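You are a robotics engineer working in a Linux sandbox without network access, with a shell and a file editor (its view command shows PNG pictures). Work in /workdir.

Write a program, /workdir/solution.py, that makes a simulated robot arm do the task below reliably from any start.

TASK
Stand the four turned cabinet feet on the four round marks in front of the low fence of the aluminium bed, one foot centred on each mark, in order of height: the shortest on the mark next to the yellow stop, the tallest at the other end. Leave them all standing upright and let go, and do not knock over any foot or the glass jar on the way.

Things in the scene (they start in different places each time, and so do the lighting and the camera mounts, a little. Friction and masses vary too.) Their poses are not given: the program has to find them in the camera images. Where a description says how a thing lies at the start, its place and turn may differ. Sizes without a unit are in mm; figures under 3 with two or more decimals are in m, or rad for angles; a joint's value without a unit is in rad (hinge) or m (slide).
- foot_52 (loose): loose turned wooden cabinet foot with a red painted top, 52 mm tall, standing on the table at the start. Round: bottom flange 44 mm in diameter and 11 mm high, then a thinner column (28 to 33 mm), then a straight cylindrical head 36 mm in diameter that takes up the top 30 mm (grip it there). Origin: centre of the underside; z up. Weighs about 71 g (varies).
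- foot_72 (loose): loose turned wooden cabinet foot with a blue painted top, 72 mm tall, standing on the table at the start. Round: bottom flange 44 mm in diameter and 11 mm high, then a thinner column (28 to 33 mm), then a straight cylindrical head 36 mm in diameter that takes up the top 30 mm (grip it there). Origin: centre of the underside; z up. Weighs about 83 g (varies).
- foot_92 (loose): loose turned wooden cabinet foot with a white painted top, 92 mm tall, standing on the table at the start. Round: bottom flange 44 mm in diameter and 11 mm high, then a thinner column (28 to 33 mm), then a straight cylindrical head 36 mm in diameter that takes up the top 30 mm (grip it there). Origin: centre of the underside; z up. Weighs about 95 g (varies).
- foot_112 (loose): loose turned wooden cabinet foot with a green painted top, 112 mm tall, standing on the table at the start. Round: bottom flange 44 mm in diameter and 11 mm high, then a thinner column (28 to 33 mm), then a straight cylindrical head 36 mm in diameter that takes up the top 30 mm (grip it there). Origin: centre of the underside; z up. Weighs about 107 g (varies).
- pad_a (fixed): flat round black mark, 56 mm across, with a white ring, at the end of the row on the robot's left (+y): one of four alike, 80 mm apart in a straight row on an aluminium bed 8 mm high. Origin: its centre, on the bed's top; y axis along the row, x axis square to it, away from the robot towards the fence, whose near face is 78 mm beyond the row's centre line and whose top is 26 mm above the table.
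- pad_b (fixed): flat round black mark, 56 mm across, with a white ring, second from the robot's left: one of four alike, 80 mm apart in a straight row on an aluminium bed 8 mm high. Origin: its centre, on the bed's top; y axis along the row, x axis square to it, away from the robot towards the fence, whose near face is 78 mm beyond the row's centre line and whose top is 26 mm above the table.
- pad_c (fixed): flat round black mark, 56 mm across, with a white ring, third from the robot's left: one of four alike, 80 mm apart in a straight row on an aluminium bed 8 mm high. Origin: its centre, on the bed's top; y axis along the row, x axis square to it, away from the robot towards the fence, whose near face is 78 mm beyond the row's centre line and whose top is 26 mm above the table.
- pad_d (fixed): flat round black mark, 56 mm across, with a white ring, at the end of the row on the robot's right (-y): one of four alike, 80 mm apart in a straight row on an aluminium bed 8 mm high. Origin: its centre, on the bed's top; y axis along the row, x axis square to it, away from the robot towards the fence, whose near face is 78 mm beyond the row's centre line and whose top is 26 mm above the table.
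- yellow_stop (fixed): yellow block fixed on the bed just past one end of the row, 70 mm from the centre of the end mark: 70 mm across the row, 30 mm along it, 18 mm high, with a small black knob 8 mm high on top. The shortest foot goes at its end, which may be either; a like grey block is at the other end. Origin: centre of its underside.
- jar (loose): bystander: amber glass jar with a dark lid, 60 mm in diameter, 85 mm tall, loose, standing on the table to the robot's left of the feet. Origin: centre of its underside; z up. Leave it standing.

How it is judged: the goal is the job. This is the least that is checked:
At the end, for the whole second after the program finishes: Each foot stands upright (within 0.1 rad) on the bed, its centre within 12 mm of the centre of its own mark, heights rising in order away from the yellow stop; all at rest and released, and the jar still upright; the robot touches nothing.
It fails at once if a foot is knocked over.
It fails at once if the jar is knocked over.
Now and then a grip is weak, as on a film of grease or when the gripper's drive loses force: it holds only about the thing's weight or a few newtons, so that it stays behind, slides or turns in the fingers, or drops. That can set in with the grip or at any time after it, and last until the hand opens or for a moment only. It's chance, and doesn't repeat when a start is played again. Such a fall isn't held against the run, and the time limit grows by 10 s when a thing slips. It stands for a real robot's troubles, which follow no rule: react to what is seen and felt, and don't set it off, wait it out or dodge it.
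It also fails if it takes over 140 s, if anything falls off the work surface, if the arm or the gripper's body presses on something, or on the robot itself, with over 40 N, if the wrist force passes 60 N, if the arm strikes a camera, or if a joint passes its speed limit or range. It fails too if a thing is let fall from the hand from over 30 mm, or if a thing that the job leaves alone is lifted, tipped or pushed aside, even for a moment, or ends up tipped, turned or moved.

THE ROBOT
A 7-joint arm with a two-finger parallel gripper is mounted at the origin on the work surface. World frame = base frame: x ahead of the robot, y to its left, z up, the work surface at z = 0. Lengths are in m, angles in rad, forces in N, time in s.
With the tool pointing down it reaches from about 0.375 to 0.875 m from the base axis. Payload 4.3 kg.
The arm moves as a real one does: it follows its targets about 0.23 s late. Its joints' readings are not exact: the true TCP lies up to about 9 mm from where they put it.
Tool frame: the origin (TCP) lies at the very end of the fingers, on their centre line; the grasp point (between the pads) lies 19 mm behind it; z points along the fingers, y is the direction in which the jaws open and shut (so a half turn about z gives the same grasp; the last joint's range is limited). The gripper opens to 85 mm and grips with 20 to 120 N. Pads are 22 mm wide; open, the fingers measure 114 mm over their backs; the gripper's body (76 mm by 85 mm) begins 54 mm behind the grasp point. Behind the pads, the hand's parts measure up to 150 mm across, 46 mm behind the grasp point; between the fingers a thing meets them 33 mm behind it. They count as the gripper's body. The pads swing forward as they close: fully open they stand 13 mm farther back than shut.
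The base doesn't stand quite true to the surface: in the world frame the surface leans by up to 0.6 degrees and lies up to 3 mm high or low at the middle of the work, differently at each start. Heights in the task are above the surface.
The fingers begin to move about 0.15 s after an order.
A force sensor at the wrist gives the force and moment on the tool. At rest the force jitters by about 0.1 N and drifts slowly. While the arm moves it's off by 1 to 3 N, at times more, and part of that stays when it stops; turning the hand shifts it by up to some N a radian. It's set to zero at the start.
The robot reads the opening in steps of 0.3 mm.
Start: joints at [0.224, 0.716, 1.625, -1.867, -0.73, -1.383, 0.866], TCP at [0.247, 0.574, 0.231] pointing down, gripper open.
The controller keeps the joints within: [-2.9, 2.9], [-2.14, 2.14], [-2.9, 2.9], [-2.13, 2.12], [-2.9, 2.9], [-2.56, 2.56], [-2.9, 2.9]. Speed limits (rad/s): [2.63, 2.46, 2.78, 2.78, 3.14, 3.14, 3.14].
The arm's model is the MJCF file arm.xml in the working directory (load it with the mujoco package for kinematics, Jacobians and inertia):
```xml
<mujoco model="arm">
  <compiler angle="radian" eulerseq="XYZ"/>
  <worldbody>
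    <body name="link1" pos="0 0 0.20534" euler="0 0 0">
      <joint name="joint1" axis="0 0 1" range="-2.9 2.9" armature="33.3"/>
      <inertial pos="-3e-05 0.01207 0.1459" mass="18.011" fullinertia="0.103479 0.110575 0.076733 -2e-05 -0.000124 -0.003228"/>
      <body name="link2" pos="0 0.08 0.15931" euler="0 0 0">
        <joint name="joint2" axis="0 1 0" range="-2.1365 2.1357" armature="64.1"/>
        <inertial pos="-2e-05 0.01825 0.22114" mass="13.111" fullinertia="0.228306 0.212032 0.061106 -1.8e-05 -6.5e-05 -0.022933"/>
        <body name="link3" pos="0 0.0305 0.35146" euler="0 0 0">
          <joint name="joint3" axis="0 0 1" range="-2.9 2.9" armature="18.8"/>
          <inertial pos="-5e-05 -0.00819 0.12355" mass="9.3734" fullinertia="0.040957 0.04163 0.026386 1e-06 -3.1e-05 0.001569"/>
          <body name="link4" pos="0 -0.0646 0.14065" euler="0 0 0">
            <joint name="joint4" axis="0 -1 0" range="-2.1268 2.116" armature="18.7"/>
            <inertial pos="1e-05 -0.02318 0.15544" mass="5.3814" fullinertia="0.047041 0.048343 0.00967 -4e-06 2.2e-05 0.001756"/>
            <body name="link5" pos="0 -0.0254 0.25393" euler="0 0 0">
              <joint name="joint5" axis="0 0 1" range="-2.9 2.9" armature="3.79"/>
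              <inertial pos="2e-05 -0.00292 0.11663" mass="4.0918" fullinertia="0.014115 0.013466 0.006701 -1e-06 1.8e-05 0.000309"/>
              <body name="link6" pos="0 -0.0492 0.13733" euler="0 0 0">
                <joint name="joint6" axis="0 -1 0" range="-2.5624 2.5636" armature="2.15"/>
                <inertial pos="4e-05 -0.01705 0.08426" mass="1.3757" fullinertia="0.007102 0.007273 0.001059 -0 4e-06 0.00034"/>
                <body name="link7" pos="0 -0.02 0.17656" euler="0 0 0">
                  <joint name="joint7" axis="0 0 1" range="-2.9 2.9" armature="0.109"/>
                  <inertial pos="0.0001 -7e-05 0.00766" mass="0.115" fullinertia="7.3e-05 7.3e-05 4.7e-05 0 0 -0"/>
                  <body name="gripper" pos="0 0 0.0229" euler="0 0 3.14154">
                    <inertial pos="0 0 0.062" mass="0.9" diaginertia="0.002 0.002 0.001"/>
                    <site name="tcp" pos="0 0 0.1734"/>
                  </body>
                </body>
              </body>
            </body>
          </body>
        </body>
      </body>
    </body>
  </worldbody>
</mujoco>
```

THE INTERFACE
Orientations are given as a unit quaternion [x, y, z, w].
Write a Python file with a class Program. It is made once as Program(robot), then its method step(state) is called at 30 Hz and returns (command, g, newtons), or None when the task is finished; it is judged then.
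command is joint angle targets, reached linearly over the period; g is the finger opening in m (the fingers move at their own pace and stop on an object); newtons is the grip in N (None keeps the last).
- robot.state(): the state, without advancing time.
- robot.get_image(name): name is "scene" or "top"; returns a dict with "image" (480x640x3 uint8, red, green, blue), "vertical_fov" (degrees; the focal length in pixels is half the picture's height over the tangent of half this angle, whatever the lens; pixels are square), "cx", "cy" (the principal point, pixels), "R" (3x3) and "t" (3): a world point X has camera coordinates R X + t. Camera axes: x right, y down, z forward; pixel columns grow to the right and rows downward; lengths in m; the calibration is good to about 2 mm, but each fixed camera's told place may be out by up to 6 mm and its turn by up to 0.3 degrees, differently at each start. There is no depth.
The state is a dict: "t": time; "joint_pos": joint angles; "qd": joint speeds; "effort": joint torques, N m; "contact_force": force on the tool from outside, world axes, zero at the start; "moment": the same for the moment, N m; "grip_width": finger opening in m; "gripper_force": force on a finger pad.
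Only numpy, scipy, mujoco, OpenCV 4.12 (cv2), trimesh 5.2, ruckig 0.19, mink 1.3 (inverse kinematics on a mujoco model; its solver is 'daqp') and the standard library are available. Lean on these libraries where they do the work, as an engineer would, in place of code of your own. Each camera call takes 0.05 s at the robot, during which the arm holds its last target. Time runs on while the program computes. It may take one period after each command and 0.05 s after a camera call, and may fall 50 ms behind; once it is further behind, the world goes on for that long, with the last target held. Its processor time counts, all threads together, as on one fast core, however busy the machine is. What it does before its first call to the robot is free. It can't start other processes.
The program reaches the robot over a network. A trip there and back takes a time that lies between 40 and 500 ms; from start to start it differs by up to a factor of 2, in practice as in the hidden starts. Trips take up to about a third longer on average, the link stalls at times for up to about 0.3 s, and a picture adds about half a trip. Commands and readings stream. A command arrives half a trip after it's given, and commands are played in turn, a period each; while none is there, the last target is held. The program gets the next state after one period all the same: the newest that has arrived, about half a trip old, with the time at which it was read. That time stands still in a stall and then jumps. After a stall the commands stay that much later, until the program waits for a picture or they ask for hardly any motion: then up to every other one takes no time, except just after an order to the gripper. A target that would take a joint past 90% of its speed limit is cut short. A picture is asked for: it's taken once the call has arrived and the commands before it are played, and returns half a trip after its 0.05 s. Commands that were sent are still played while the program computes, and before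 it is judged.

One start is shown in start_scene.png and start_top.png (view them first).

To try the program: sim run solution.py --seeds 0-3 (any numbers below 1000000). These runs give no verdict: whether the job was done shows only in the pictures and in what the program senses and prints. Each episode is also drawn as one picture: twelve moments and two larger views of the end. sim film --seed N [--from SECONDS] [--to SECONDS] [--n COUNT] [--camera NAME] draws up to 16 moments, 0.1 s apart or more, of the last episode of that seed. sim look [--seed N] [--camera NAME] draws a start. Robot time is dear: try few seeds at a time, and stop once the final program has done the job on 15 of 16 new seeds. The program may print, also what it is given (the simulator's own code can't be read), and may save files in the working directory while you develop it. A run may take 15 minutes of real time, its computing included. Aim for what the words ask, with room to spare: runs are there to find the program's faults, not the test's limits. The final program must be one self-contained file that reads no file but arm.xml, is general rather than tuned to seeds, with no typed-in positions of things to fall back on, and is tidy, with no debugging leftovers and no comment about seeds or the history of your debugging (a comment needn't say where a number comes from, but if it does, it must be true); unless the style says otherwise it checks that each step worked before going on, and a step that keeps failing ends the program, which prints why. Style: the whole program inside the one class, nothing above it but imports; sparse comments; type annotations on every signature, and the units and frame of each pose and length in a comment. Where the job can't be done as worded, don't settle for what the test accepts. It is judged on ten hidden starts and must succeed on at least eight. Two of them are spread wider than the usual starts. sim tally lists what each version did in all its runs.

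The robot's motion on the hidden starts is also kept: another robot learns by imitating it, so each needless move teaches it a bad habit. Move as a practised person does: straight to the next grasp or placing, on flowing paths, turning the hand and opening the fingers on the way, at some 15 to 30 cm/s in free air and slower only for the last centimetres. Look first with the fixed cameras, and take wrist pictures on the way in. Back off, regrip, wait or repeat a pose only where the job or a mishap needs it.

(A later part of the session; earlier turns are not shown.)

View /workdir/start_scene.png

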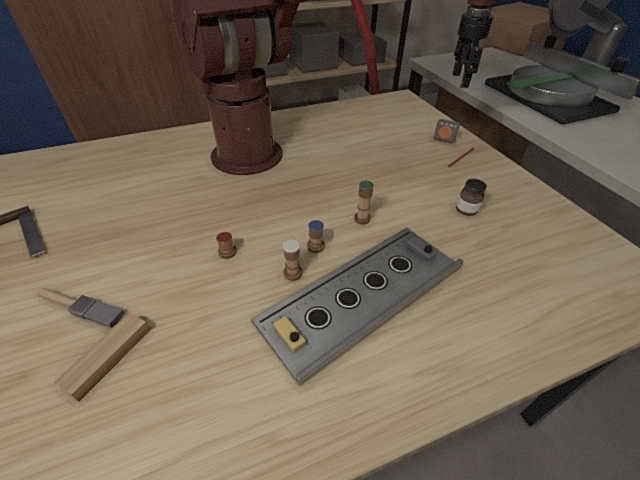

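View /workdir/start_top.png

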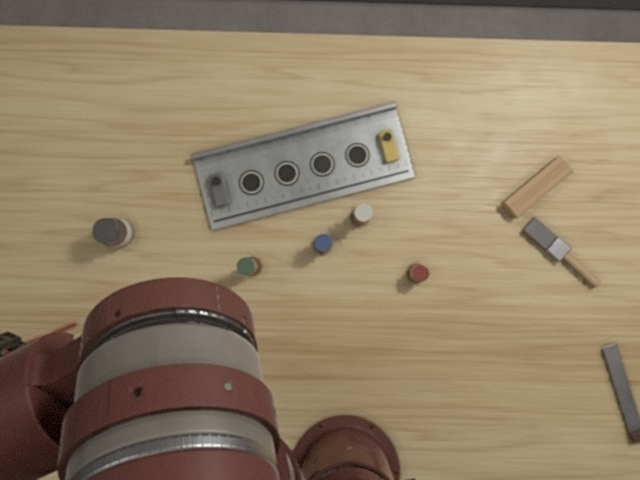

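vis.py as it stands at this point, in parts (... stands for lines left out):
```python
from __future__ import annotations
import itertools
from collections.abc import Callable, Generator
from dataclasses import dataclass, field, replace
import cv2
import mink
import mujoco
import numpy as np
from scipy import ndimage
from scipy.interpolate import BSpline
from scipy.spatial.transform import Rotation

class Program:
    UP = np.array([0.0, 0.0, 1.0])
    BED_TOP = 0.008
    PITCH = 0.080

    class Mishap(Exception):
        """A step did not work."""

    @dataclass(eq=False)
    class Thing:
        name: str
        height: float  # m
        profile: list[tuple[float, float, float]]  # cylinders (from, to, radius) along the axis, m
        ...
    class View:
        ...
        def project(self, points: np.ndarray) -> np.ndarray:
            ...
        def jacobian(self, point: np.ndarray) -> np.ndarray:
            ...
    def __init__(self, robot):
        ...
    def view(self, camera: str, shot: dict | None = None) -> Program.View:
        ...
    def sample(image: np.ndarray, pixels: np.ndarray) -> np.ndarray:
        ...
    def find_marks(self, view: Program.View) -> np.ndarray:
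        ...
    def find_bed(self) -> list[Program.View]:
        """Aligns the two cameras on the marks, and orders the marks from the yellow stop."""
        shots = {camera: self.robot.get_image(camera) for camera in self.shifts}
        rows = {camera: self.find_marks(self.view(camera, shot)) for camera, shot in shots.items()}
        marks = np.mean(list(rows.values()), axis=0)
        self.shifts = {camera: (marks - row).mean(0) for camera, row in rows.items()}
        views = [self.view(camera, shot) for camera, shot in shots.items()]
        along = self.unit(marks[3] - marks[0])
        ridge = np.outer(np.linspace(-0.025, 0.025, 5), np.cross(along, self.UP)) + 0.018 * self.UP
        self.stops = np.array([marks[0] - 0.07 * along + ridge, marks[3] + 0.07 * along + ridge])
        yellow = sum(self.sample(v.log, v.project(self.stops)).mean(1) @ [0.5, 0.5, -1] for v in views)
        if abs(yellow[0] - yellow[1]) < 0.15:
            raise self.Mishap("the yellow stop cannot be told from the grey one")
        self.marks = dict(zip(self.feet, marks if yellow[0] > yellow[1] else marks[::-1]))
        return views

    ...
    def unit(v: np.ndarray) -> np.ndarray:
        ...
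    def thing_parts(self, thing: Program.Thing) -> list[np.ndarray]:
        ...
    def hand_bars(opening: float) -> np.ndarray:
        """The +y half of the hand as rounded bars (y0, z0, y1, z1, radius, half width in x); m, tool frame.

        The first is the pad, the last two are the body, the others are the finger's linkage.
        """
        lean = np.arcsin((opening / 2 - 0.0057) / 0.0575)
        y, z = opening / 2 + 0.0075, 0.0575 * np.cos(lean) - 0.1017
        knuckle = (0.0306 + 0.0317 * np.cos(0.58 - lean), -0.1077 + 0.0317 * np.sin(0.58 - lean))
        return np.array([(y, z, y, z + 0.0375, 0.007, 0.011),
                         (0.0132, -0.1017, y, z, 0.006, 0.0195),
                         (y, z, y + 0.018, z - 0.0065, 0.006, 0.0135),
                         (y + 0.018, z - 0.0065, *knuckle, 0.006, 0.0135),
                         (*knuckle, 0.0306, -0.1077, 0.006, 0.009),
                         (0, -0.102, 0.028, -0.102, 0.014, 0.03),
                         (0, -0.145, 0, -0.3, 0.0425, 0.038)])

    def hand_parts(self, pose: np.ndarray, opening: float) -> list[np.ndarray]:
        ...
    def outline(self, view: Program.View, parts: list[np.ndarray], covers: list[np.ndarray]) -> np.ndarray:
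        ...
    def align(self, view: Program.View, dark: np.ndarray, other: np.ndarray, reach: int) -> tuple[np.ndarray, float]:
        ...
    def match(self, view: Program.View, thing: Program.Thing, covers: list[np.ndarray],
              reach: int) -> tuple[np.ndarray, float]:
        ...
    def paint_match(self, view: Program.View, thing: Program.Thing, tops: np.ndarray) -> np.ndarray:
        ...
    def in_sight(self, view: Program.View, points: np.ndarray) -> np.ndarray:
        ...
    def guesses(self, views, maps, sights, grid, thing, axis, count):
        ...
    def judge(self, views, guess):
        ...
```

```bash
cd /workdir; cat > solution.py <<'E'
from __future__ import annotations

import itertools
from collections import Counter, deque
from collections.abc import Generator, Iterable
from typing import NamedTuple

import cv2
import mink
import mujoco
import numpy as np
from scipy import ndimage
from scipy.interpolate import BSpline, PchipInterpolator
from scipy.optimize import least_squares
from scipy.spatial.transform import Rotation


class Program:
    """Stands the four cabinet feet on their marks, tallest first.

    Lengths are in m, angles in rad, forces in N. Unless a comment says otherwise, points and poses are in the table
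    frame: the base frame as the two cameras agree on it, with the table top at z = 0. A pose is the 4x4 matrix of the
    tool frame. The error of the arm's kinematics in the table frame is estimated from pictures and touch on the way.
    """

    DT = 1 / 30  # s
    UP = np.array([0.0, 0.0, 1.0])
    MIDDLE = np.array([0.55, 0.0, 0.0])  # m, table frame: the pivot for small turns of that frame
    BED_TOP = 0.008  # m above the table
    PITCH = 0.080  # m between marks
    OPEN, SHUT = 0.068, 0.024  # m, finger openings
    GRIP = 30.0  # N
    DEPTH = 0.030  # m from a foot's top down to the TCP
    LIFT = 0.050  # m, least rise of a path over a grasp or a placing
    MARGIN = 0.018  # m kept from things on the way
    CENTRED = 0.005  # m from its mark at which a foot may be let go
    SPEED, CREEP, ACCELERATION = 0.28, 0.014, 0.9  # m/s, m/s, m/s^2
    TRIES = 4

    class Mishap(Exception):
        """A step did not work."""

    class Thing(NamedTuple):
        name: str
        height: float  # m
        profile: tuple[tuple[float, float, float], ...]  # cylinders (from, to, radius) along its own axis, m
        paint: tuple[float, float]  # colour of its top: log(red / green), log(green / blue)

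    class Stance(NamedTuple):
        base: np.ndarray  # centre of a thing's underside, m, table frame
        axis: np.ndarray  # unit vector from there to its top, table frame

    class View(NamedTuple):
        matrix: np.ndarray  # 3x4, from the table frame (m) to pixels
        eye: np.ndarray  # m, table frame
        image: np.ndarray
        smooth: np.ndarray  # the image, blurred a little and raised off zero

        def project(self, points: np.ndarray) -> np.ndarray:
            rays = points.reshape(-1, 3) @ self.matrix[:, :3].T + self.matrix[:, 3]
            return (rays[:, :2] / rays[:, 2:]).reshape(*points.shape[:-1], 2)

        def unproject(self, pixels: np.ndarray, heights: np.ndarray) -> np.ndarray:
            rays = np.c_[pixels, np.ones(len(pixels))] @ np.linalg.inv(self.matrix[:, :3]).T
            return self.eye + rays * ((heights - self.eye[2]) / rays[:, 2])[:, None]

        def jacobian(self, point: np.ndarray) -> np.ndarray:
            return (self.project(point + 1e-3 * np.eye(3)) - self.project(point)).T / 1e-3

    class Route(NamedTuple):
        points: np.ndarray  # TCP (m, table frame), and the hand's turn so far as an arc length (m)
        joints: np.ndarray  # rad

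    def __init__(self, robot: object) -> None:
        cv2.setNumThreads(1)
        self.robot = robot
        self.model = mujoco.MjModel.from_xml_path("arm.xml")
        self.arm = mink.Configuration(self.model)
        self.tool_task = mink.FrameTask("tcp", "site", position_cost=1.0, orientation_cost=0.5)
        self.elbow_task = mink.PostureTask(self.model, cost=0.02 * np.eye(7)[2])
        self.limits = [mink.ConfigurationLimit(self.model, gain=0.3, min_distance_from_limits=0.03)]

        paints = {0.052: (0.75, 0.0), 0.072: (-0.25, -0.4), 0.092: (0.04, 0.06), 0.112: (-0.25, 0.17)}  # by height, m
        self.feet = [self.Thing(f"foot_{h * 1000:.0f}", h,
                                ((0.0, 0.011, 0.022), (0.011, h - 0.03, 0.015), (h - 0.03, h, 0.018)), paint)
                     for h, paint in paints.items()]
        self.jar = self.Thing("jar", 0.085, ((0.0, 0.06, 0.03), (0.06, 0.085, 0.027)), (0.0, 0.0))

        self.stances: dict[Program.Thing, Program.Stance] = {}
        self.marks: dict[Program.Thing, np.ndarray] = {}  # m, table frame
        self.bed = np.eye(4)  # m, table frame: origin on the table under the row's middle, y along the row
        self.held: tuple[Program.Thing, Program.Stance] | None = None  # this stance is in the tool frame
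        self.held_width = 0.0  # m
        self.fixes = {"top": np.zeros(6), "scene": np.zeros(6)}  # each camera's shift (m) and turn (rad), table frame
        # The arm's errors: shift (m) and turn (rad) of the base in the table frame, then joint offsets (rad).
        self.errors = np.zeros(13)
        self.covariance = np.diag(np.repeat([0.004, 0.005, 0.003], [3, 3, 7]) ** 2)
        self.forces: deque[np.ndarray] = deque(maxlen=20)
        self.opening = 0.085  # m
        self.state = robot.state()
        self.q = np.array(self.state["joint_pos"])
        self.script = self.run()

    def step(self, state: dict) -> tuple[np.ndarray, float, float] | None:
        self.state = state
        self.forces.append(np.array(state["contact_force"]))
        try:
            next(self.script)
        except StopIteration:
            print("Done: all four feet stand on their marks.")
            return None
        except self.Mishap as reason:
            print(f"Giving up: {reason}.")
            return None
        return self.q.copy(), self.opening, self.GRIP

    # ---- The job ----

    def run(self) -> Generator:
        self.first_look()
        yield from self.search()
        failures = Counter()
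        while foot := self.next_foot():
            try:
                yield from self.transfer(foot)
                if not self.next_foot():
                    yield from self.rise()
                    self.review([self.look("scene")])
                    if len(self.stances) <= len(self.feet) or self.next_foot():
                        raise self.Mishap("the last look does not show all in place")
            except self.Mishap as reason:
                failures[foot] += 1
                print(f"{foot.name}: {reason}")
                yield from self.withdraw()
                if failures[foot] == self.TRIES:
                    raise self.Mishap(f"{foot.name} failed {self.TRIES} times; at last {reason}") from reason
                yield from self.search()

    def next_foot(self) -> Program.Thing | None:
        """A fallen foot first, then one that is in the way on the bed, then the tallest."""
        astray = [foot for foot in self.feet if not self.upright(self.stances[foot])
                  or np.linalg.norm((self.stances[foot].base - self.marks[foot])[:2]) > self.CENTRED + 0.003]
        return max(astray, default=None, key=lambda foot: (
            not self.upright(self.stances[foot]), float(self.surface(self.stances[foot].base)), foot.height))

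    def transfer(self, foot: Program.Thing) -> Generator:
        self.opening = self.OPEN
        grasp = self.choose_grasp(foot)
        if not self.errors.any() or not self.upright(self.stances[foot]):
            yield from self.follow(self.plan([self.raised(grasp, 0.045)], self.leaving(), 0.02))
            yield from self.settle(0.004)
            self.sight_hand(self.look("scene"))
            yield from self.follow(self.plan([grasp], 0.0, 0.03, direct=True))
        else:
            yield from self.follow(self.plan([grasp], self.leaving(), self.LIFT))
        yield from self.grip(foot)
        yield from self.set_down(foot)
        yield from self.release()

    def grip(self, foot: Program.Thing) -> Generator:
        self.opening = self.SHUT
        stance = self.stances.pop(foot)
        before = self.state
        for _ in range(75):
            yield
            width = self.state["grip_width"]
            if width < 0.030:
                break
            if self.state["t"] - before["t"] > 0.05:
                if width < 0.046 and abs(width - before["grip_width"]) < 0.0007:
                    self.held = foot, self.in_hand(self.pose(self.state["joint_pos"]), foot, stance)
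                    self.held_width = width
                    return
                before = self.state
        raise self.Mishap("the fingers did not close on it")

    def set_down(self, foot: Program.Thing) -> Generator:
        """Lowers the foot until it touches, and again if it then looks off its spot or leaning."""
        route = self.plan(self.placings(*self.held, self.pose(self.q)), self.LIFT, self.LIFT)
        spot = self.moved(self.pose(route.joints[-1]), self.held[1]).base
        grasp_terms, grasp_height = self.error_terms(self.q)[2], self.pose(self.q)[2, 3]
        for attempt in range(self.TRIES):
            height_terms = (self.error_terms(route.joints[-1])[2] - grasp_terms)[None]
            doubt = 0.002 + 1.5 * np.sqrt(height_terms @ self.covariance @ height_terms.T).item()  # m
            touch = yield from self.follow(route, creep=doubt)
            if attempt == 0 and touch is not None and abs(route.points[-1, 2] - touch) < 2 * doubt:
                self.learn(height_terms, route.points[-1, 2:3] - touch, 0.0015)
            view = self.look("scene")
            self.sight_hand(view)
            pose = self.pose(self.state["joint_pos"])
            stance = self.sight_held(view, pose, spot[2])
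            self.held = foot, self.moved(np.linalg.inv(pose), stance)
            if np.linalg.norm((stance.base - spot)[:2]) < self.CENTRED and stance.axis[2] > np.cos(0.15):
                return
            turn = Rotation.align_vectors(self.UP, stance.axis)[0].as_matrix() @ pose[:3, :3]
            route = self.plan([self.make_pose(turn, spot - turn @ self.held[1].base)], 0.012, 0.012, direct=True)
        raise self.Mishap("it would not stand centred")

    def release(self) -> Generator:
        if self.held:
            self.stances[self.held[0]] = self.moved(self.pose(self.state["joint_pos"]), self.held[1])._replace(axis=self.UP)
        self.held, self.opening = None, self.OPEN
        for _ in range(60):
            if self.state["grip_width"] > max(self.held_width, 0.036) + 0.004:
                return
            yield
        raise self.Mishap("the fingers did not open")

    def rise(self) -> Generator:
        yield from self.follow(self.plan([self.raised(self.pose(self.q), 0.07)], 0.0, 0.0, direct=True))
        yield from self.settle(0.01)

    def withdraw(self) -> Generator:
        """After a mishap: puts down whatever is still in the hand, and leaves the hand open and at rest."""
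        if self.held:
            pose = self.pose(self.q)
            rims = np.concatenate(self.thing_parts(self.held[0], self.moved(pose, self.held[1])))
            drop = (rims[:, 2] - self.surface(rims)).min()  # m
            if drop > 0.003:
                yield from self.follow(self.plan([self.raised(pose, -drop)], 0.0, 0.0, direct=True), creep=0.01)
            self.held = None
            yield from self.release()
            yield from self.rise()
        yield from self.release()
        yield from self.settle(0.005)

    def search(self) -> Generator:
        """Finds the things whose place is not known, moving the arm out of the cameras' way if it must."""
        here = self.pose(self.q)[:3, 3]
        sides = [max(here[1] + 0.2, 0.3), min(here[1] - 0.2, -0.2)]  # m, y in the table frame
        lookouts = sorted(np.clip(sides, -0.45, 0.5), key=lambda y: abs(y - here[1]))
        sought = [thing for thing in (*self.feet, self.jar) if thing not in self.stances]
        for attempt in range(16):
            if not sought:
                return
            views = [self.look(camera) for camera in self.fixes]
            earlier = {thing: self.stances.pop(thing) for thing in sought if thing in self.stances}
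            self.review(views)
            sought = [thing for thing in (*self.feet, self.jar) if thing not in self.stances]
            self.find(views, sought, anywhere=True)
            fallen = [thing for thing in sought if thing in self.stances and not self.upright(self.stances[thing])]
            missing = [thing.name for thing in sought if thing not in self.stances]
            hidden = any(not self.in_sight(views[0], self.balls(f, self.stances[f])[:, :3]).all() for f in fallen)
            if (missing or hidden) and lookouts:
                place = np.array([self.MIDDLE[0], lookouts.pop(0), 0.2])
                goals = [self.make_pose(self.pointing_down(yaw), place) for yaw in (0.0, 1.5, -1.5)]
                yield from self.follow(self.plan(goals, self.leaving(), 0.0))
                yield from self.settle(0.01)
            elif missing and attempt > 4:
                raise self.Mishap(f"{', '.join(missing)} cannot be found")
            elif not missing and all(f in earlier and np.linalg.norm(earlier[f].base - self.stances[f].base) < 0.004
                                     for f in fallen):
                return
        raise self.Mishap("a fallen foot does not come to rest")

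    # ---- Geometry ----

    @staticmethod
    def unit(vectors: np.ndarray) -> np.ndarray:
        return vectors / (np.linalg.norm(vectors, axis=-1, keepdims=True) + 1e-12)

    @staticmethod
    def make_pose(turn: np.ndarray, place: np.ndarray) -> np.ndarray:
        return np.r_[np.c_[turn, place], [[0, 0, 0, 1]]]

    def raised(self, pose: np.ndarray, height: float) -> np.ndarray:
        return self.make_pose(pose[:3, :3], pose[:3, 3] + height * self.UP)

    @staticmethod
    def pointing_down(yaw: float) -> np.ndarray:
        return Rotation.from_euler("xz", [np.pi, yaw]).as_matrix()

    def moved(self, pose: np.ndarray, stance: Program.Stance) -> Program.Stance:
        return self.Stance(pose[:3, :3] @ stance.base + pose[:3, 3], pose[:3, :3] @ stance.axis)

    @staticmethod
    def upright(stance: Program.Stance) -> bool:
        return bool(stance.axis[2] > 0.9)

    def in_hand(self, grasp: np.ndarray, foot: Program.Thing, stance: Program.Stance) -> Program.Stance:
        """A foot's stance in the tool frame once the jaws have centred it."""
        base, axis = self.moved(np.linalg.inv(grasp), stance)
        return self.Stance(base * (1, 0, 1), self.unit(axis * (1, 0, 1)))

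    def surface(self, points: np.ndarray) -> np.ndarray:
        """Height of the table or the bed under the points."""
        local = (points - self.bed[:3, 3]) @ self.bed[:3, :2]
        return self.BED_TOP * (np.abs(local) < (0.08, 0.23)).all(-1)

    @staticmethod
    def balls(thing: Program.Thing, stance: Program.Stance) -> np.ndarray:
        """Rows (centre, radius) of spheres that enclose a thing."""
        radius = thing.profile[0][2]
        along = np.linspace(radius / 2, thing.height - radius / 2, 5)
        return np.c_[stance.base + np.outer(along, stance.axis), np.full(5, radius)]

    def obstacles(self, but: Program.Thing | None = None) -> np.ndarray:
        """Spheres round the loose things, the stops and the fence, in groups of five."""
        stops = [np.linspace((-0.025, y, 0.016, 0.018), (0.025, y, 0.016, 0.018), 5) for y in (-0.19, 0.19)]
        fence = np.linspace((0.084, -0.23, 0.012, 0.015), (0.084, 0.23, 0.012, 0.015), 15)
        fixed = np.concatenate([*stops, fence])  # bed frame
        fixed[:, :3] = fixed[:, :3] @ self.bed[:3, :3].T + self.bed[:3, 3]
        return np.concatenate([fixed, *(self.balls(*item) for item in self.stances.items() if item[0] != but)])

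    @staticmethod
    def hand_bars(opening: float) -> np.ndarray:
        """The +y half of the hand as rounded bars (y0, z0, y1, z1, radius, half width in x); m, tool frame.

        The first is the pad, the last two are the body and the wrist, the others are the finger's linkage.
        """
        lean = np.arcsin((opening / 2 - 0.0057) / 0.0575)
        y, z = opening / 2 + 0.0075, 0.0575 * np.cos(lean) - 0.1017
        knuckle = (0.0306 + 0.0317 * np.cos(0.61 - lean), -0.1077 + 0.0317 * np.sin(0.61 - lean))
        return np.array([(y, z, y - 0.003, z + 0.0385, 0.006, 0.0095),
                         (0.0132, -0.1017, y, z, 0.0025, 0.015),
                         (y, z, y + 0.018, z - 0.0065, 0.003, 0.0105),
                         (y + 0.018, z - 0.0065, *knuckle, 0.006, 0.012),
                         (*knuckle, 0.0306, -0.105, 0.0035, 0.007),
                         (0.0, -0.096, 0.028, -0.096, 0.018, 0.034),
                         (0.0, -0.13, 0.0, -0.37, 0.0425, 0.04)])

    def gaps(self, turns: np.ndarray, places: np.ndarray, balls: np.ndarray, opening: float,
             held: tuple[Program.Thing, Program.Stance] | None) -> np.ndarray:
        """Distance from the hand and its load, in each pose, to each group of five spheres."""
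        local = (balls[:, :3] - places[:, None]) @ turns
        x, y, z = np.abs(local[..., :1]), np.abs(local[..., 1:2]), local[..., 2:]
        y0, z0, y1, z1, radius, half = self.hand_bars(opening).T
        dy, dz = y1 - y0, z1 - z0
        along = np.clip(((y - y0) * dy + (z - z0) * dz) / (dy ** 2 + dz ** 2), 0, 1)
        flat = np.sqrt((y - y0 - along * dy) ** 2 + (z - z0 - along * dz) ** 2) - radius
        distance = np.sqrt((np.maximum(flat, 0) ** 2 + np.maximum(x - half, 0) ** 2).min(-1))
        if held:
            foot, (base, axis) = held
            spine = base + np.clip((local - base) @ axis, 0.011, foot.height - 0.011)[..., None] * axis
            distance = np.minimum(distance, np.linalg.norm(local - spine, axis=-1) - foot.profile[0][2])
        return (distance - balls[:, 3]).reshape(len(places), -1, 5).min(-1)

    # ---- Choosing grasps and placings ----

    def ranked(self, poses: list[np.ndarray], start: np.ndarray, foot: Program.Thing,
               held: tuple[Program.Thing, Program.Stance] | None = None) -> list[np.ndarray]:
        """The free poses, best first: roomy, little to turn, and with the scene camera looking between the jaws."""
        turns, places = np.array(poses)[:, :3, :3], np.array(poses)[:, :3, 3]
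        room = self.gaps(turns, places, self.obstacles(but=foot), self.OPEN, held).min(1)
        turning = Rotation.from_matrix(turns @ start[:3, :3].T).magnitude()
        end_on = np.abs((turns[:, :, 1] * self.unit((self.eyes["scene"] - places) * (1, 1, 0))).sum(1))
        twisted = turns[:, 1, 1] + 1
        cost = 80 * np.maximum(0.02 - room, 0) + 0.2 * turning + 2 * np.maximum(end_on - 0.5, 0) + 0.3 * twisted
        return [poses[i] for i in np.argsort(cost) if room[i] > 0.002]

    def choose_grasp(self, foot: Program.Thing) -> np.ndarray:
        stance, start = self.stances[foot], self.pose(self.q)
        if self.upright(stance):
            place = stance.base + (foot.height - self.DEPTH) * self.UP
            poses = [self.make_pose(self.pointing_down(yaw), place) for yaw in np.radians(np.arange(-180, 180, 10))]
        else:
            # The hand leans over the head's end, so that a quarter turn about the jaws stands the foot up.
            head = stance.base + (foot.height - 0.014) * stance.axis
            jaws = self.unit(np.cross(self.UP, stance.axis))
            poses = []
            for lean, side in itertools.product(np.radians([20, 30, 45, 55]), (1, -1)):
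                fingers = Rotation.from_rotvec(lean * jaws).apply(-self.UP)
                turn = np.c_[np.cross(side * jaws, fingers), side * jaws, fingers]
                poses.append(self.make_pose(turn, head + 0.009 * fingers))
        for grasp in self.ranked(poses, start, foot):
            q = self.reach(self.q, grasp)
            if q is not None and (self.upright(stance) or any(
                    self.reach(q, pose) is not None
                    for pose in self.placings(foot, self.in_hand(grasp, foot, stance), grasp))):
                return grasp
        raise self.Mishap("no grasp on it is free and within reach")

    def placings(self, foot: Program.Thing, grip: Program.Stance, start: np.ndarray) -> Iterable[np.ndarray]:
        """Poses that stand a foot, held as `grip` (tool frame), on its mark or else on a free spot of the table."""
        righted = Rotation.align_vectors(self.UP, start[:3, :3] @ grip.axis)[0].as_matrix() @ start[:3, :3]
        turns = Rotation.from_rotvec(np.outer(np.radians(np.arange(-180, 180, 10)), self.UP)).as_matrix() @ righted
        spare = np.linspace((-0.15, -0.2, 0), (-0.15, 0.2, 0), 9) @ self.bed[:3, :3].T + self.bed[:3, 3]
        room = np.linalg.norm(spare[:, None] - self.obstacles(but=foot)[:, :3], axis=2).min(1)
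        for spot in (self.marks[foot], spare[room.argmax()]):
            poses = [self.make_pose(turn, spot - turn @ grip.base) for turn in turns]
            yield from self.ranked(poses, start, foot, (foot, grip))

    # ---- Kinematics and its errors ----

    def error_terms(self, q: np.ndarray) -> np.ndarray:
        """3x13 matrix from the arm's errors to the displacement of the TCP."""
        self.arm.update(q)
        jacobian = np.zeros((3, 7))
        mujoco.mj_jacSite(self.model, self.arm.data, jacobian, None, 0)
        return np.c_[np.eye(3), np.cross(np.eye(3), self.arm.data.site_xpos[0] - self.MIDDLE).T, jacobian]

    def pose(self, q: np.ndarray) -> np.ndarray:
        offset = self.error_terms(q) @ self.errors
        return self.make_pose(self.arm.data.site_xmat[0].reshape(3, 3), self.arm.data.site_xpos[0] + offset)

    def learn(self, terms: np.ndarray, surprise: np.ndarray, noise: float) -> None:
        """Kalman update of the arm's errors."""
        spread = terms @ self.covariance @ terms.T + noise ** 2 * np.eye(len(terms))
        gain = self.covariance @ terms.T @ np.linalg.inv(spread)
        self.errors = self.errors + gain @ surprise
        self.covariance = self.covariance - gain @ terms @ self.covariance

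    def solve(self, q: np.ndarray, turns: np.ndarray, places: np.ndarray) -> np.ndarray | None:
        """Joint angles along a path, drawing the elbow upright; None if the arm cannot follow it."""
        joints = [q]
        for turn, place, step in zip(turns[1:], places[1:], np.linalg.norm(np.diff(places, axis=0), axis=1)):
            target = self.make_pose(turn, place - self.error_terms(q) @ self.errors)  # base frame
            self.tool_task.set_target(mink.SE3.from_matrix(target))
            self.elbow_task.set_target(q - np.clip(q * min(12 * step, 1), -3.5 * step, 3.5 * step))
            for _ in range(8):
                change = mink.solve_ik(self.arm, [self.tool_task, self.elbow_task], 1.0, "daqp", damping=1e-5,
                                       limits=self.limits)
                self.arm.integrate_inplace(change, 1.0)
                miss = np.abs(self.tool_task.compute_error(self.arm)).max()
                if miss < 2e-4:
                    break
                self.elbow_task.set_target(self.arm.q)
            links = self.arm.data.xpos[3:7]
            near_camera = any(np.linalg.norm(links - eye, axis=1).min() < 0.2 for eye in self.eyes.values())
            if miss > 0.002 or near_camera or links[:, 2].min() < 0.14:
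                return None
            q = self.arm.q
            joints.append(q)
        return np.array(joints)

    @staticmethod
    def turning(start: np.ndarray, goal: np.ndarray, shares: np.ndarray) -> tuple[np.ndarray, float]:
        """Orientations at the given shares of the way between two poses, and the whole angle."""
        vector = Rotation.from_matrix(goal[:3, :3] @ start[:3, :3].T).as_rotvec()
        return Rotation.from_rotvec(np.outer(shares, vector)).as_matrix() @ start[:3, :3], np.linalg.norm(vector)

    def reach(self, q: np.ndarray, goal: np.ndarray) -> np.ndarray | None:
        start = self.pose(q)
        turns, _ = self.turning(start, goal, np.linspace(0, 1, 10))
        joints = self.solve(q, turns, np.linspace(start[:3, 3], goal[:3, 3], 10))
        return None if joints is None else joints[-1]

    # ---- Motion ----

    def leaving(self) -> float:
        """How far the empty hand rises at the start of a move: not at all if it is high already."""
        return float(np.clip(0.15 - self.pose(self.q)[2, 3], 0, self.LIFT))

    def plan(self, goals: Iterable[np.ndarray], rise: float, fall: float, direct: bool = False) -> Program.Route:
        """The shortest clear arch to the first goal that has one; it leaves and arrives vertically.

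        `rise` and `fall` are its least heights over its two ends. A direct route is a short one, not checked for room.
        """
        start, balls = self.pose(self.q), self.obstacles()
        basis = BSpline(np.r_[0, 0, np.linspace(0, 1, 6), 1, 1], np.eye(7), 2)(np.linspace(0, 1, 61))
        shares = basis @ [0, 0, 0, 0.5, 1, 1, 1]
        extras, bows = ((0,), (0,)) if direct else ((0, 0.03, 0.06, 0.09, 0.12, 0.17), (0, 0.05, -0.05, 0.1, -0.1))
        first, last, bow = np.array(list(itertools.product(extras, extras, bows))).T[..., None]
        for goal in goals:
            a, b = start[:3, 3], goal[:3, 3]
            turns, angle = self.turning(start, goal, shares)
            over_a, over_b = a + (rise + first) * self.UP, b + (fall + last) * self.UP
            middle = (over_a + over_b) / 2 + bow * self.unit(np.cross(b - a, self.UP))
            knots = np.broadcast_arrays(a, a + 0.4 * rise * self.UP, over_a, middle, over_b, b + 0.4 * fall * self.UP, b)
            arches = basis @ np.stack(knots, axis=1)
            for places in arches[np.argsort(np.linalg.norm(np.diff(arches, axis=1), axis=2).sum(1))]:
                gaps = self.gaps(turns[::2], places[::2], balls, max(self.opening, 0.036), self.held)
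                if direct or (gaps > np.minimum(self.MARGIN, gaps[[0, -1]].min(0) - 0.004)).all():
                    joints = self.solve(self.q, turns, places)
                    if joints is not None:
                        return self.Route(np.c_[places, 0.22 * angle * shares], joints)
                    break
        raise self.Mishap("there is no clear way within reach")

    def pace(self, route: Program.Route, slow: float) -> np.ndarray:
        """Joint targets, one to a period, along a route whose last `slow` metres are crept."""
        keep = np.r_[True, np.linalg.norm(np.diff(route.points, axis=0), axis=1) > 1e-6]
        chords, joints = np.diff(route.points[keep], axis=0), route.joints[keep]
        steps = np.linalg.norm(chords, axis=1)
        gone = np.r_[0, steps.cumsum()]
        bends = 2 * np.linalg.norm(np.diff(self.unit(chords), axis=0), axis=1) / (steps[1:] + steps[:-1])
        gearing = np.abs(np.diff(joints, axis=0)).max(1) / steps
        s = np.linspace(0, gone[-1], 400)
        caps = np.min([np.clip(self.CREEP + 5 * (s[-1] - slow - s), self.CREEP, self.SPEED),
                       np.sqrt(self.ACCELERATION / np.interp(s, gone[1:-1], bends + 1e-6)),
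                       1.5 / np.interp(s, gone[1:] - steps / 2, gearing + 1e-6)], axis=0)
        caps[[0, -1]] = 0
        speeds = np.sqrt((caps ** 2 + 2 * self.ACCELERATION * np.abs(s - s[:, None])).min(1))
        times = np.r_[0, (2 * s[1] / (speeds[1:] + speeds[:-1])).cumsum()]
        ticks = np.interp(np.arange(-self.DT, times[-1] + 3 * self.DT, self.DT), times, s)
        return PchipInterpolator(gone, joints)(ndimage.uniform_filter1d(ticks, 5, mode="nearest"))

    def follow(self, route: Program.Route, creep: float | None = None) -> Generator[None, None, float | None]:
        """Moves along a route, watching the grip and the wrist force.

        With `creep`, goes slowly from that far above the end, and on past it, until the load touches down; returns
        the height of the TCP at the touch, if one is felt.
        """
        end, slow = route.points[-1], 0.0
        if creep is not None:
            beyond = end - np.outer(np.linspace(0, creep + 0.005, 4), (0, 0, 1, 0))
            joints = self.solve(route.joints[-1], np.array([self.pose(route.joints[-1])[:3, :3]] * 4), beyond[:, :3])
            if joints is not None:
                route = self.Route(np.r_[route.points, beyond], np.r_[route.joints, joints])
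            slow = creep + end[2] - route.points[-1, 2]
        targets = self.pace(route, slow)
        for q in (*targets, *[targets[-1]] * (8 if creep else 0)):
            velocity, self.q = q - self.q, q
            yield
            here = self.pose(self.state["joint_pos"])[:3, 3]
            push = self.forces[-1] - np.median(self.forces, axis=0)
            if self.held and self.state["grip_width"] < min(self.held_width, 0.036) - 0.003:
                self.held, self.opening = None, self.OPEN
                yield from self.brake(velocity, max(here[2] + 0.015, self.pose(q)[2, 3]), 8)
                raise self.Mishap("it slipped out of the fingers")
            if creep and np.linalg.norm(here - end[:3]) < 0.035 and push[2] > 3.0:
                yield from self.brake(0 * velocity, here[2], 2)
                return here[2]
            if np.linalg.norm(push) > 18 and push @ (self.pose(q)[:3, 3] - here) < 0 and not self.unloading(push):
                yield from self.brake((self.state["joint_pos"] - q) / 2, here[2] + 0.005, 8)
                raise self.Mishap("the hand met something on its way")
        return None

    def unloading(self, push: np.ndarray) -> bool:
        return bool(push[2] < 0 and np.linalg.norm(push[:2]) < 15)

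    def brake(self, velocity: np.ndarray, height: float, periods: int) -> Generator:
        """Lets the joints' velocity (rad a period) die away while the TCP goes to the given height."""
        for period in range(1, periods + 1):
            velocity = 0.65 * velocity
            pose = self.pose(self.q + velocity)
            goal = self.raised(pose, (height - pose[2, 3]) * (1.0 if period == periods else 0.5))
            joints = self.solve(self.q, np.array([goal[:3, :3]] * 2), np.array([goal[:3, 3]] * 2))
            self.q = self.q if joints is None else joints[-1]
            yield

    def settle(self, within: float) -> Generator:
        for _ in range(45):
            if np.linalg.norm((self.pose(self.state["joint_pos"]) - self.pose(self.q))[:3, 3]) < within:
                return
            yield

    # ---- Vision: cameras and the bed ----

    def look(self, camera: str) -> Program.View:
        shot = self.robot.get_image(camera)
        self.state = self.robot.state()
        return self.view(shot, self.fixes[camera])

    def view(self, shot: dict, fix: np.ndarray) -> Program.View:
        if "smooth" not in shot:
            shot["smooth"] = cv2.GaussianBlur(shot["image"].astype(np.float32), (0, 0), 0.6) + 10
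        focal = len(shot["image"]) / 2 / np.tan(np.radians(shot["vertical_fov"]) / 2)
        lens = np.array([[focal, 0, shot["cx"]], [0, focal, shot["cy"]], [0, 0, 1]])
        eye = fix[:3] - np.transpose(shot["R"]) @ shot["t"]
        turn = shot["R"] @ Rotation.from_rotvec(-fix[3:]).as_matrix()
        return self.View(lens @ np.c_[turn, -turn @ eye], eye, shot["image"], shot["smooth"])

    @staticmethod
    def sample(image: np.ndarray, pixels: np.ndarray) -> np.ndarray:
        return cv2.remap(image, pixels.astype(np.float32), None, cv2.INTER_LINEAR, borderMode=cv2.BORDER_REPLICATE)

    def first_look(self) -> None:
        shots = [self.robot.get_image(camera) for camera in self.fixes]
        pixels = np.array([self.find_marks(self.view(shot, np.zeros(6))) for shot in shots])
        heights = np.full(4, self.BED_TOP)
        views, points = self.reconcile(shots, pixels, heights)
        self.lay_bed(views, points)
        self.find(views, [*self.feet, self.jar], anywhere=False)

        tops = {thing: stance.base + thing.height * self.UP for thing, stance in self.stances.items()}
        seen = {thing: [view.project(top + self.match(view, thing, self.stances[thing], [], 4)[0])
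                        for view in views if self.in_sight(view, top[None])[0]] for thing, top in tops.items()}
        for foot in self.feet:
            if len(seen.get(foot, [])) == 2:
                pixels, heights = np.hstack([pixels, np.array(seen[foot])[:, None]]), np.r_[heights, foot.height]
        views, points = self.reconcile(shots, pixels, heights)
        self.lay_bed(views, points[:4])
        self.stances = {thing: self.judge(views, thing, stance)[1] for thing, stance in self.stances.items()}
        self.eyes = {camera: view.eye for camera, view in zip(self.fixes, views)}

    def reconcile(self, shots: list[dict], pixels: np.ndarray,
                  heights: np.ndarray) -> tuple[list[Program.View], np.ndarray]:
        """Corrects the cameras so that they agree on points of known height, the four marks first among them."""
        eyes = np.array([self.view(shot, np.zeros(6)).eye for shot in shots])

        def fixes(x: np.ndarray) -> np.ndarray:
            lean, level = 0.005 * np.r_[x[12:14], 0], 0.002 * x[14] * self.UP  # of the table, common to both
            return 0.003 * x[:12].reshape(2, 6) + np.c_[np.cross(lean, eyes - self.MIDDLE) + level, [lean, lean]]

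        def points(x: np.ndarray) -> np.ndarray:
            return np.array([self.view(s, fix).unproject(p, heights) for s, fix, p in zip(shots, fixes(x), pixels)])

        def residuals(x: np.ndarray) -> np.ndarray:
            both = points(x)
            spans = np.linalg.norm(both[:, 3] - both[:, 0], axis=1) - 3 * self.PITCH
            return np.r_[x, (both[0] - both[1]).ravel() / 0.001, spans / 0.001]

        best = least_squares(residuals, np.zeros(15), loss="soft_l1", f_scale=2, x_scale=5, max_nfev=6).x
        self.fixes = dict(zip(self.fixes, fixes(best)))
        return [self.view(shot, fix) for shot, fix in zip(shots, fixes(best))], points(best).mean(0)

    def find_marks(self, view: Program.View) -> np.ndarray:
        """Pixels of the centres of the four marks, from the robot's right to its left."""
        cell, half = 0.0015, 22  # m to a pixel of the rectified picture; the template's radius in pixels
        plane = np.array([[cell, 0, 0.35], [0, cell, -0.55], [0, 0, self.BED_TOP], [0, 0, 1]])
        flat = cv2.warpPerspective(view.image[..., 1].astype(np.float32), view.matrix @ plane, (400, 730),
                                   flags=cv2.WARP_INVERSE_MAP | cv2.INTER_LINEAR, borderMode=cv2.BORDER_REFLECT)
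        radius = np.hypot(*np.mgrid[-half:half + 1, -half:half + 1]) * cell
        ring = np.interp(radius, [0.0185, 0.0222, 0.026, 0.03], [0, 0.9, 0.1, 0.75]).astype(np.float32)
        match = cv2.matchTemplate(flat, ring, cv2.TM_CCOEFF_NORMED)
        peaks = np.argwhere((match == ndimage.maximum_filter(match, 21)) & (match > 0.45))[:, ::-1]
        rows = np.array([np.linspace(a, b, 4) for a, b in itertools.combinations(peaks, 2)
                         if abs(np.hypot(*(a - b)) * cell - 3 * self.PITCH) < 0.008])
        scores = self.sample(match, rows).min(1) if len(rows) else np.zeros(1)
        if scores.max() < 0.4:
            raise self.Mishap("the row of marks cannot be found")
        around = rows[scores.argmax()][:, None] + np.mgrid[-3:4, -3:4].reshape(2, -1).T
        weights = self.sample(match, around)
        weights = np.maximum(weights - weights.max(1, keepdims=True) + 0.1, 0)[..., None]
        return view.project(np.c_[(weights * around).sum(1) / weights.sum(1) + half, np.ones(4)] @ plane[:3].T)

    def lay_bed(self, views: list[Program.View], marks: np.ndarray) -> None:
        along = self.unit(marks[3] - marks[0])
        across = np.cross(along, self.UP)
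        self.bed = self.make_pose(np.c_[across, along, self.UP], marks.mean(0) * (1, 1, 0))
        ridge = np.outer(np.linspace(-0.025, 0.025, 9), across) + 0.018 * self.UP
        stops = np.array([marks[0] - 0.07 * along + ridge, marks[3] + 0.07 * along + ridge])
        yellow = sum(np.log(self.sample(v.smooth, v.project(stops)).mean(1)) @ [0.5, 0.5, -1] for v in views)
        if abs(yellow[0] - yellow[1]) < 0.15:
            raise self.Mishap("the yellow stop cannot be told from the grey one")
        self.marks = dict(zip(self.feet, marks if yellow[0] > yellow[1] else marks[::-1]))

    # ---- Vision: fitting outlines ----

    def thing_parts(self, thing: Program.Thing, stance: Program.Stance) -> list[np.ndarray]:
        """Rim points of each of a thing's cylinders, and last of its top face."""
        base, axis = stance
        u = self.unit(np.cross(axis, np.eye(3)[np.abs(axis).argmin()]))
        angles = np.linspace(0, 2 * np.pi, 24, endpoint=False)
        rim = np.outer(np.cos(angles), u) + np.outer(np.sin(angles), np.cross(axis, u))
        parts = [base + np.r_[a * axis + r * rim, b * axis + r * rim] for a, b, r in thing.profile]
        return [*parts, parts[-1][len(rim):]]

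    def hand_parts(self) -> list[np.ndarray]:
        """Points round each bar of the hand and round its mirror image, in turn, as last sensed."""
        pose = self.pose(self.state["joint_pos"])
        angles = np.linspace(0, 2 * np.pi, 12, endpoint=False)
        rim = np.c_[np.zeros(12), np.cos(angles), np.sin(angles)]
        bars = [np.concatenate([radius * rim + (x, *end) for x in (-half, half) for end in ((y0, z0), (y1, z1))])
                for y0, z0, y1, z1, radius, half in self.hand_bars(self.state["grip_width"])]
        return [(bar * (1, side, 1)) @ pose[:3, :3].T + pose[:3, 3] for bar in bars for side in (1, -1)]

    def outline(self, view: Program.View, parts: list[np.ndarray], covers: list[np.ndarray]) -> np.ndarray:
        """Rows (pixel, outward normal) round the silhouette of convex parts, except where that of the covers lies."""
        fine = 3
        pixels = view.project(np.concatenate(parts))
        corner = pixels.min(0) - 4
        masks = np.zeros((2, *((pixels.max(0) + 4 - corner) * fine).astype(int)[::-1]), np.uint8)
        for mask, group in zip(masks, (parts, covers)):
            for part in group:
                hull = cv2.convexHull(np.rint((view.project(part) - corner) * fine * 16).astype(np.int32))
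                cv2.fillConvexPoly(mask, hull, 255, shift=4)
        x, y = np.concatenate(cv2.findContours(masks[0], cv2.RETR_LIST, cv2.CHAIN_APPROX_NONE)[0])[::5, 0].T
        slopes = cv2.spatialGradient(cv2.GaussianBlur(masks[0], (0, 0), 2))
        normals = -self.unit(np.c_[slopes[0][y, x], slopes[1][y, x]].astype(float))
        return np.c_[np.c_[x, y] / fine + corner, normals][cv2.dilate(masks[1], np.ones((7, 7)))[y, x] == 0]

    def align(self, view: Program.View, dark: np.ndarray, other: np.ndarray, reach: int) -> tuple[np.ndarray, float]:
        """The shift, up to `reach` pixels, that best lays outlines on edges, and its score (below 1).

        The picture should be darker inside the outline `dark`; any change of colour counts across `other`.
        """
        line, shift, best = np.r_[dark, other], np.zeros(2), 0.0
        if len(line) < 10:
            return shift, best
        for steps in (np.arange(-reach, reach + 1.0), np.linspace(-0.75, 0.75, 7)):
            shifts = shift + np.stack(np.meshgrid(steps, steps), -1).reshape(-1, 1, 2)
            outer, inner = (self.sample(view.smooth, line[:, :2] + d * line[:, 2:] + shifts) for d in (1.2, -1.2))
            change = (outer - inner) / np.maximum(outer, inner).mean((0, 1))
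            edge = np.c_[change[:, :len(dark), 1:].mean(2), np.abs(change[:, len(dark):]).max(2)]
            scores = (edge / (np.abs(edge) + 0.25)).mean(1)
            shift, best = shifts[scores.argmax(), 0], float(scores.max())
        return shift, best

    def match(self, view: Program.View, thing: Program.Thing, stance: Program.Stance, covers: list[np.ndarray],
              reach: int) -> tuple[np.ndarray, float]:
        """The level shift that fits a thing to the picture, and its score."""
        *body, top = self.thing_parts(thing, stance)
        face = [top] if stance.axis @ self.unit(view.eye - top[0]) > 0.15 else []
        sides = self.outline(view, body, covers + face)
        rim = self.outline(view, face, covers) if face else sides[:0]
        behind = view.unproject(sides[:, :2], self.BED_TOP)
        on_mark = (np.linalg.norm(behind[:, None] - list(self.marks.values()), axis=2) < 0.03).any(1)
        shift, score = self.align(view, sides[~on_mark], rim, reach)
        centre = stance.base + thing.height / 2 * stance.axis
        return np.r_[np.linalg.solve(view.jacobian(centre)[:, :2], shift), 0], score

    def sight_hand(self, view: Program.View) -> None:
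        """Learns the arm's error from where the fingers are in the picture."""
        parts, q = self.hand_parts(), self.state["joint_pos"]
        pose = self.pose(q)
        load = self.thing_parts(self.held[0], self.moved(pose, self.held[1])) if self.held else []
        fingers = self.outline(view, parts[:-4], parts[-4:] + load)
        shift, score = self.align(view, fingers, fingers[:0], 12)
        if score > 0.4:
            self.learn(view.jacobian(pose[:3, 3] - 0.06 * pose[:3, 2]) @ self.error_terms(q), shift, 0.6)

    def sight_held(self, view: Program.View, pose: np.ndarray, level: float) -> Program.Stance:
        """How the foot in the hand stands on a surface of the given height; it may have slid or turned in the jaws."""
        foot, (base, axis) = self.held[0], self.moved(pose, self.held[1])
        covers, neck = self.hand_parts(), foot.height - 0.015
        fits = []
        for angle in (0.0, 0.12, -0.12, 0.25, -0.25, 0.45, -0.45):
            leaning = Rotation.from_rotvec(angle * pose[:3, 1]).apply(axis)
            guess = base + neck * (axis - leaning)
            guess[2] = level + foot.profile[0][2] * np.hypot(*leaning[:2])
            shift, score = self.match(view, foot, self.Stance(guess, leaning), covers, 8)
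            fits.append((score - 0.25 * abs(angle), self.Stance(guess + shift, leaning)))
        score, stance = max(fits, key=lambda fit: fit[0])
        return stance if score > 0.3 else self.Stance(np.r_[base[:2], level], axis)

    # ---- Vision: finding things ----

    def in_sight(self, view: Program.View, points: np.ndarray) -> np.ndarray:
        """Which points are in the picture and not behind the arm."""
        self.arm.update(self.state["joint_pos"])
        joints = np.r_[self.arm.data.xpos[1:], self.arm.data.site_xpos]
        balls = np.linspace(joints[:-1], joints[1:], 5).reshape(-1, 3) - view.eye
        radii = np.tile([0.1, 0.1, 0.095, 0.075, 0.065, 0.045, 0.04, 0.035], 5)
        cones = np.sqrt(np.maximum(1 - radii ** 2 / (balls ** 2).sum(1), 0))
        hidden = (self.unit(points - view.eye) @ self.unit(balls).T > cones).any(1)
        pixels = view.project(points)
        return ~hidden & ((pixels > 5) & (pixels < np.array(view.image.shape[1::-1]) - 5)).all(1)

    @staticmethod
    def painted(thing: Program.Thing, colours: np.ndarray) -> np.ndarray:
        """How like the thing's paint (0 to 1) the colours are; glare may pale the paint."""
        glare = np.array([0.04, 0.05])
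        tint, pure = -np.diff(np.log(colours)) - glare, thing.paint - glare
        share = np.clip(tint @ pure / (pure @ pure), 0.25, 1.6)[..., None]
        return 1 / (1 + ((tint - share * pure) ** 2).sum(-1) / 0.09 ** 2)

    def judge(self, views: list[Program.View], thing: Program.Thing,
              stance: Program.Stance) -> tuple[float, Program.Stance]:
        """How well a guess agrees with the pictures in which it could be seen, and the guess refined."""
        top = stance.base + thing.height * stance.axis
        shifts, scores = [], []
        for view in views:
            nearer = [part for other, at in self.stances.items() for part in self.thing_parts(other, at)
                      if other != thing and np.linalg.norm(at.base - view.eye) < np.linalg.norm(stance.base - view.eye)]
            if self.in_sight(view, top[None])[0]:
                shift, score = self.match(view, thing, stance, nearer, 4)
                if stance.axis @ self.unit(view.eye - top) > 0.3:
                    patch = view.project(top + shift) + np.mgrid[-1:2, -1:2].T
                    score *= 0.5 + 0.5 * self.painted(thing, self.sample(view.smooth, patch).mean((0, 1)))
                shifts.append(shift)
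                scores.append(score)
        if not scores:
            return 0.0, stance
        discord = (np.linalg.norm(shifts[0] - shifts[-1]) / 0.015) ** 4
        base = stance.base + np.average(shifts, axis=0, weights=np.square(scores) + 1e-9)
        return sum(scores) / max(len(scores), 1.15) / (1 + discord), self.Stance(base, stance.axis)

    def standing_guesses(self, views: list[Program.View], thing: Program.Thing, anywhere: bool) -> list[Program.Stance]:
        """Places where a disc of the thing's paint shows at the height of its top."""
        cell = 0.004  # m
        grid = np.mgrid[0.22:0.9:cell, -0.6:0.62:cell, 0:1][..., 0].transpose(1, 2, 0)
        radius = np.hypot(*np.mgrid[-10:11, -10:11]) * cell / thing.profile[-1][2]
        disc, ring = radius < 0.85, (radius > 1.1) & (radius < 1.45)
        guesses = []
        for view in views:
            paint = self.painted(thing, self.sample(view.smooth, view.project(grid + thing.height * self.UP)))
            blobs = cv2.filter2D(paint, -1, disc / disc.sum() - ring / ring.sum())
            peaks = (blobs == ndimage.maximum_filter(blobs, 7)) & (blobs > 0.08)
            places = grid[peaks][np.argsort(-blobs[peaks])]
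            places[:, 2] = self.surface(places)
            guesses += list(places[:12] if anywhere else places[places[:, 2] == 0][:4])
        return [self.Stance(place, self.UP) for place in guesses]

    def find(self, views: list[Program.View], things: list[Program.Thing], anywhere: bool) -> None:
        """Looks for things standing on the table or, with `anywhere`, also on the bed or lying."""
        fits = [(*self.judge(views, thing, guess), thing)
                for thing in things for guess in self.standing_guesses(views, thing, anywhere)]
        for score, stance, thing in sorted(fits, key=lambda fit: -fit[0]):
            centre = self.balls(thing, stance)[2, :3]
            taken = any(np.linalg.norm(self.balls(*item)[:, :3] - centre, axis=1).min() < 0.028
                        for item in self.stances.items())
            if score > 0.28 and thing not in self.stances and not taken:
                self.stances[thing] = stance

    def review(self, views: list[Program.View]) -> None:
        """Brings the places of the things in sight up to date, and forgets those that are no longer there."""
        for thing, stance in list(self.stances.items()):
            score, self.stances[thing] = self.judge(views, thing, stance)
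            if 0 < score < 0.22:
                del self.stances[thing]
E
cat > t6.py <<'E'
import pickle,cv2,numpy as np,time,sys,glob
from solution import *
np.set_printoptions(precision=2,suppress=True,linewidth=200)
class R:
    def __init__(s,d): s.d=d
    def get_image(s,n): return dict(s.d[n])
    def state(s): return s.d['st']
for f in sorted(glob.glob('data/s*.pkl')):
    d=pickle.load(open(f,'rb')); P=Program(R(d)); t=time.process_time(); P.first_look(); t=time.process_time()-t
    V=[P.look(c) for c in P.fixes]; o=f'{f} {t:.2f}s'
    for th in P.feet+[P.jar]:
        if th not in P.stances: o+=' MISSING'; continue
        st=P.stances[th]; r=[P.judge(V,th,g) for g in P.standing_guesses(V,th,False)]
        dd=[P.match(v,th,st,[],4)[0] for v in V]
        o+=' | %s %.2f/%.2f n%d d%.1f'%(st.base[:2],P.judge(V,th,st)[0],max([0]+[a for a,b in r if np.linalg.norm(b.base-st.base)>.02]),sum(np.linalg.norm(b.base-st.base)<.004 for a,b in r),1e3*np.linalg.norm(dd[0]-dd[1]))
    print(o)
E
OMP_NUM_THREADS=1 python t6.py
```

```text
data/s0.pkl 0.28s | [0.53 0.07] 0.52/0.14 n2 d0.0 | [0.57 0.3 ] 0.55/0.10 n2 d1.3 | [ 0.55 -0.08] 0.50/0.11 n2 d2.4 | [ 0.48 -0.12] 0.50/0.21 n2 d0.5 | [0.46 0.47] 0.47/0.19 n2 d4.2
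data/s1.pkl 0.25s | [0.54 0.03] 0.44/0.27 n2 d0.0 | [ 0.46 -0.15] 0.55/0.24 n2 d1.1 | [0.41 0.17] 0.52/0.21 n2 d1.7 | [ 0.38 -0.22] 0.49/0.26 n2 d0.9 | [0.53 0.47] 0.48/0.23 n2 d0.0
data/s10.pkl 0.26s | [0.53 0.15] 0.37/0.26 n1 d0.6 | [ 0.5  -0.23] 0.49/0.12 n2 d0.5 | [0.4 0.2] 0.51/0.19 n2 d0.5 | [ 0.52 -0.12] 0.51/0.21 n2 d0.0 | [0.57 0.43] 0.42/0.21 n2 d1.7
data/s11.pkl 0.26s | [ 0.52 -0.17] 0.51/0.37 n2 d0.8 | [0.38 0.28] 0.51/0.20 n1 d6.6 | [0.54 0.  ] 0.49/0.13 n2 d2.7 | [ 0.42 -0.17] 0.58/0.20 n2 d0.5 MISSING
data/s12.pkl 0.25s | [ 0.48 -0.21] 0.58/0.28 n2 d0.0 | [ 0.53 -0.07] 0.59/0.18 n2 d1.4 | [0.37 0.33] 0.48/0.17 n1 d2.6 | [0.42 0.06] 0.50/0.24 n2 d2.1 | [0.55 0.35] 0.37/0.16 n1 d4.8
data/s13.pkl 0.27s | [0.54 0.04] 0.50/0.33 n2 d1.2 | [ 0.48 -0.14] 0.50/0.12 n2 d0.5 | [0.48 0.23] 0.52/0.14 n2 d0.5 | [ 0.45 -0.24] 0.50/0.31 n2 d0.0 | [0.6  0.39] 0.44/0.10 n2 d2.2
data/s14.pkl 0.27s | [ 0.52 -0.14] 0.46/0.06 n2 d0.0 | [0.39 0.2 ] 0.44/0.10 n2 d1.7 | [0.47 0.09] 0.48/0.13 n2 d3.1 | [ 0.32 -0.28] 0.43/0.16 n2 d0.5 | [0.56 0.39] 0.30/0.26 n1 d3.4
data/s15.pkl 0.25s | [0.43 0.02] 0.49/0.31 n2 d0.0 | [0.48 0.16] 0.48/0.16 n2 d1.4 | [0.45 0.27] 0.47/0.29 n2 d1.4 | [ 0.39 -0.28] 0.48/0.17 n2 d1.9 | [0.37 0.38] 0.39/0.26 n1 d11.0
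data/s2.pkl 0.27s | [0.45 0.08] 0.54/0.24 n2 d0.5 | [0.43 0.32] 0.51/0.24 n2 d7.3 | [ 0.47 -0.02] 0.54/0.12 n2 d2.3 | [ 0.33 -0.29] 0.50/0.19 n2 d0.5 | [0.48 0.41] 0.50/0.27 n1 d6.0
data/s3.pkl 0.26s | [0.46 0.1 ] 0.52/0.31 n2 d1.9 | [ 0.39 -0.28] 0.48/0.09 n2 d2.3 | [0.38 0.19] 0.44/0.30 n2 d2.4 | [ 0.39 -0.17] 0.45/0.26 n2 d1.6 | [0.57 0.39] 0.43/0.19 n2 d4.6
data/s4.pkl 0.26s | [0.42 0.02] 0.41/0.34 n2 d0.5 | [0.5  0.26] 0.50/0.13 n2 d0.5 | [ 0.49 -0.11] 0.48/0.27 n2 d2.4 | [ 0.36 -0.27] 0.50/0.23 n2 d0.7 | [0.56 0.34] 0.36/0.18 n1 d2.5
data/s5.pkl 0.26s | [0.46 0.14] 0.56/0.20 n2 d0.8 | [ 0.54 -0.32] 0.52/0.11 n2 d0.8 | [ 0.42 -0.06] 0.52/0.13 n2 d1.1 | [ 0.47 -0.13] 0.47/0.18 n2 d0.8 | [0.54 0.44] 0.49/0.27 n2 d3.2
data/s6.pkl 0.27s | [ 0.47 -0.02] 0.46/0.26 n2 d0.5 | [ 0.47 -0.26] 0.48/0.10 n2 d0.5 | [0.56 0.31] 0.51/0.22 n2 d0.0 | [0.42 0.14] 0.48/0.27 n2 d1.5 | [0.5  0.44] 0.34/0.16 n1 d0.0
data/s7.pkl 0.25s | [0.47 0.04] 0.51/0.30 n2 d0.0 | [ 0.46 -0.04] 0.48/0.13 n2 d0.0 | [ 0.5  -0.31] 0.45/0.10 n2 d1.2 | [0.55 0.32] 0.43/0.22 n2 d1.1 MISSING
data/s8.pkl 0.25s | [0.48 0.06] 0.45/0.27 n2 d1.8 | [ 0.52 -0.1 ] 0.51/0.14 n2 d1.8 | [0.44 0.33] 0.46/0.18 n2 d0.7 | [ 0.41 -0.29] 0.54/0.29 n2 d0.0 MISSING
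data/s9.pkl 0.25s | [0.45 0.25] 0.55/0.27 n2 d0.8 | [ 0.52 -0.06] 0.55/0.10 n2 d1.1 | [ 0.47 -0.17] 0.50/0.12 n2 d0.5 | [ 0.43 -0.05] 0.54/0.28 n2 d2.2 | [0.42 0.44] 0.44/0.25 n2 d1.1
```

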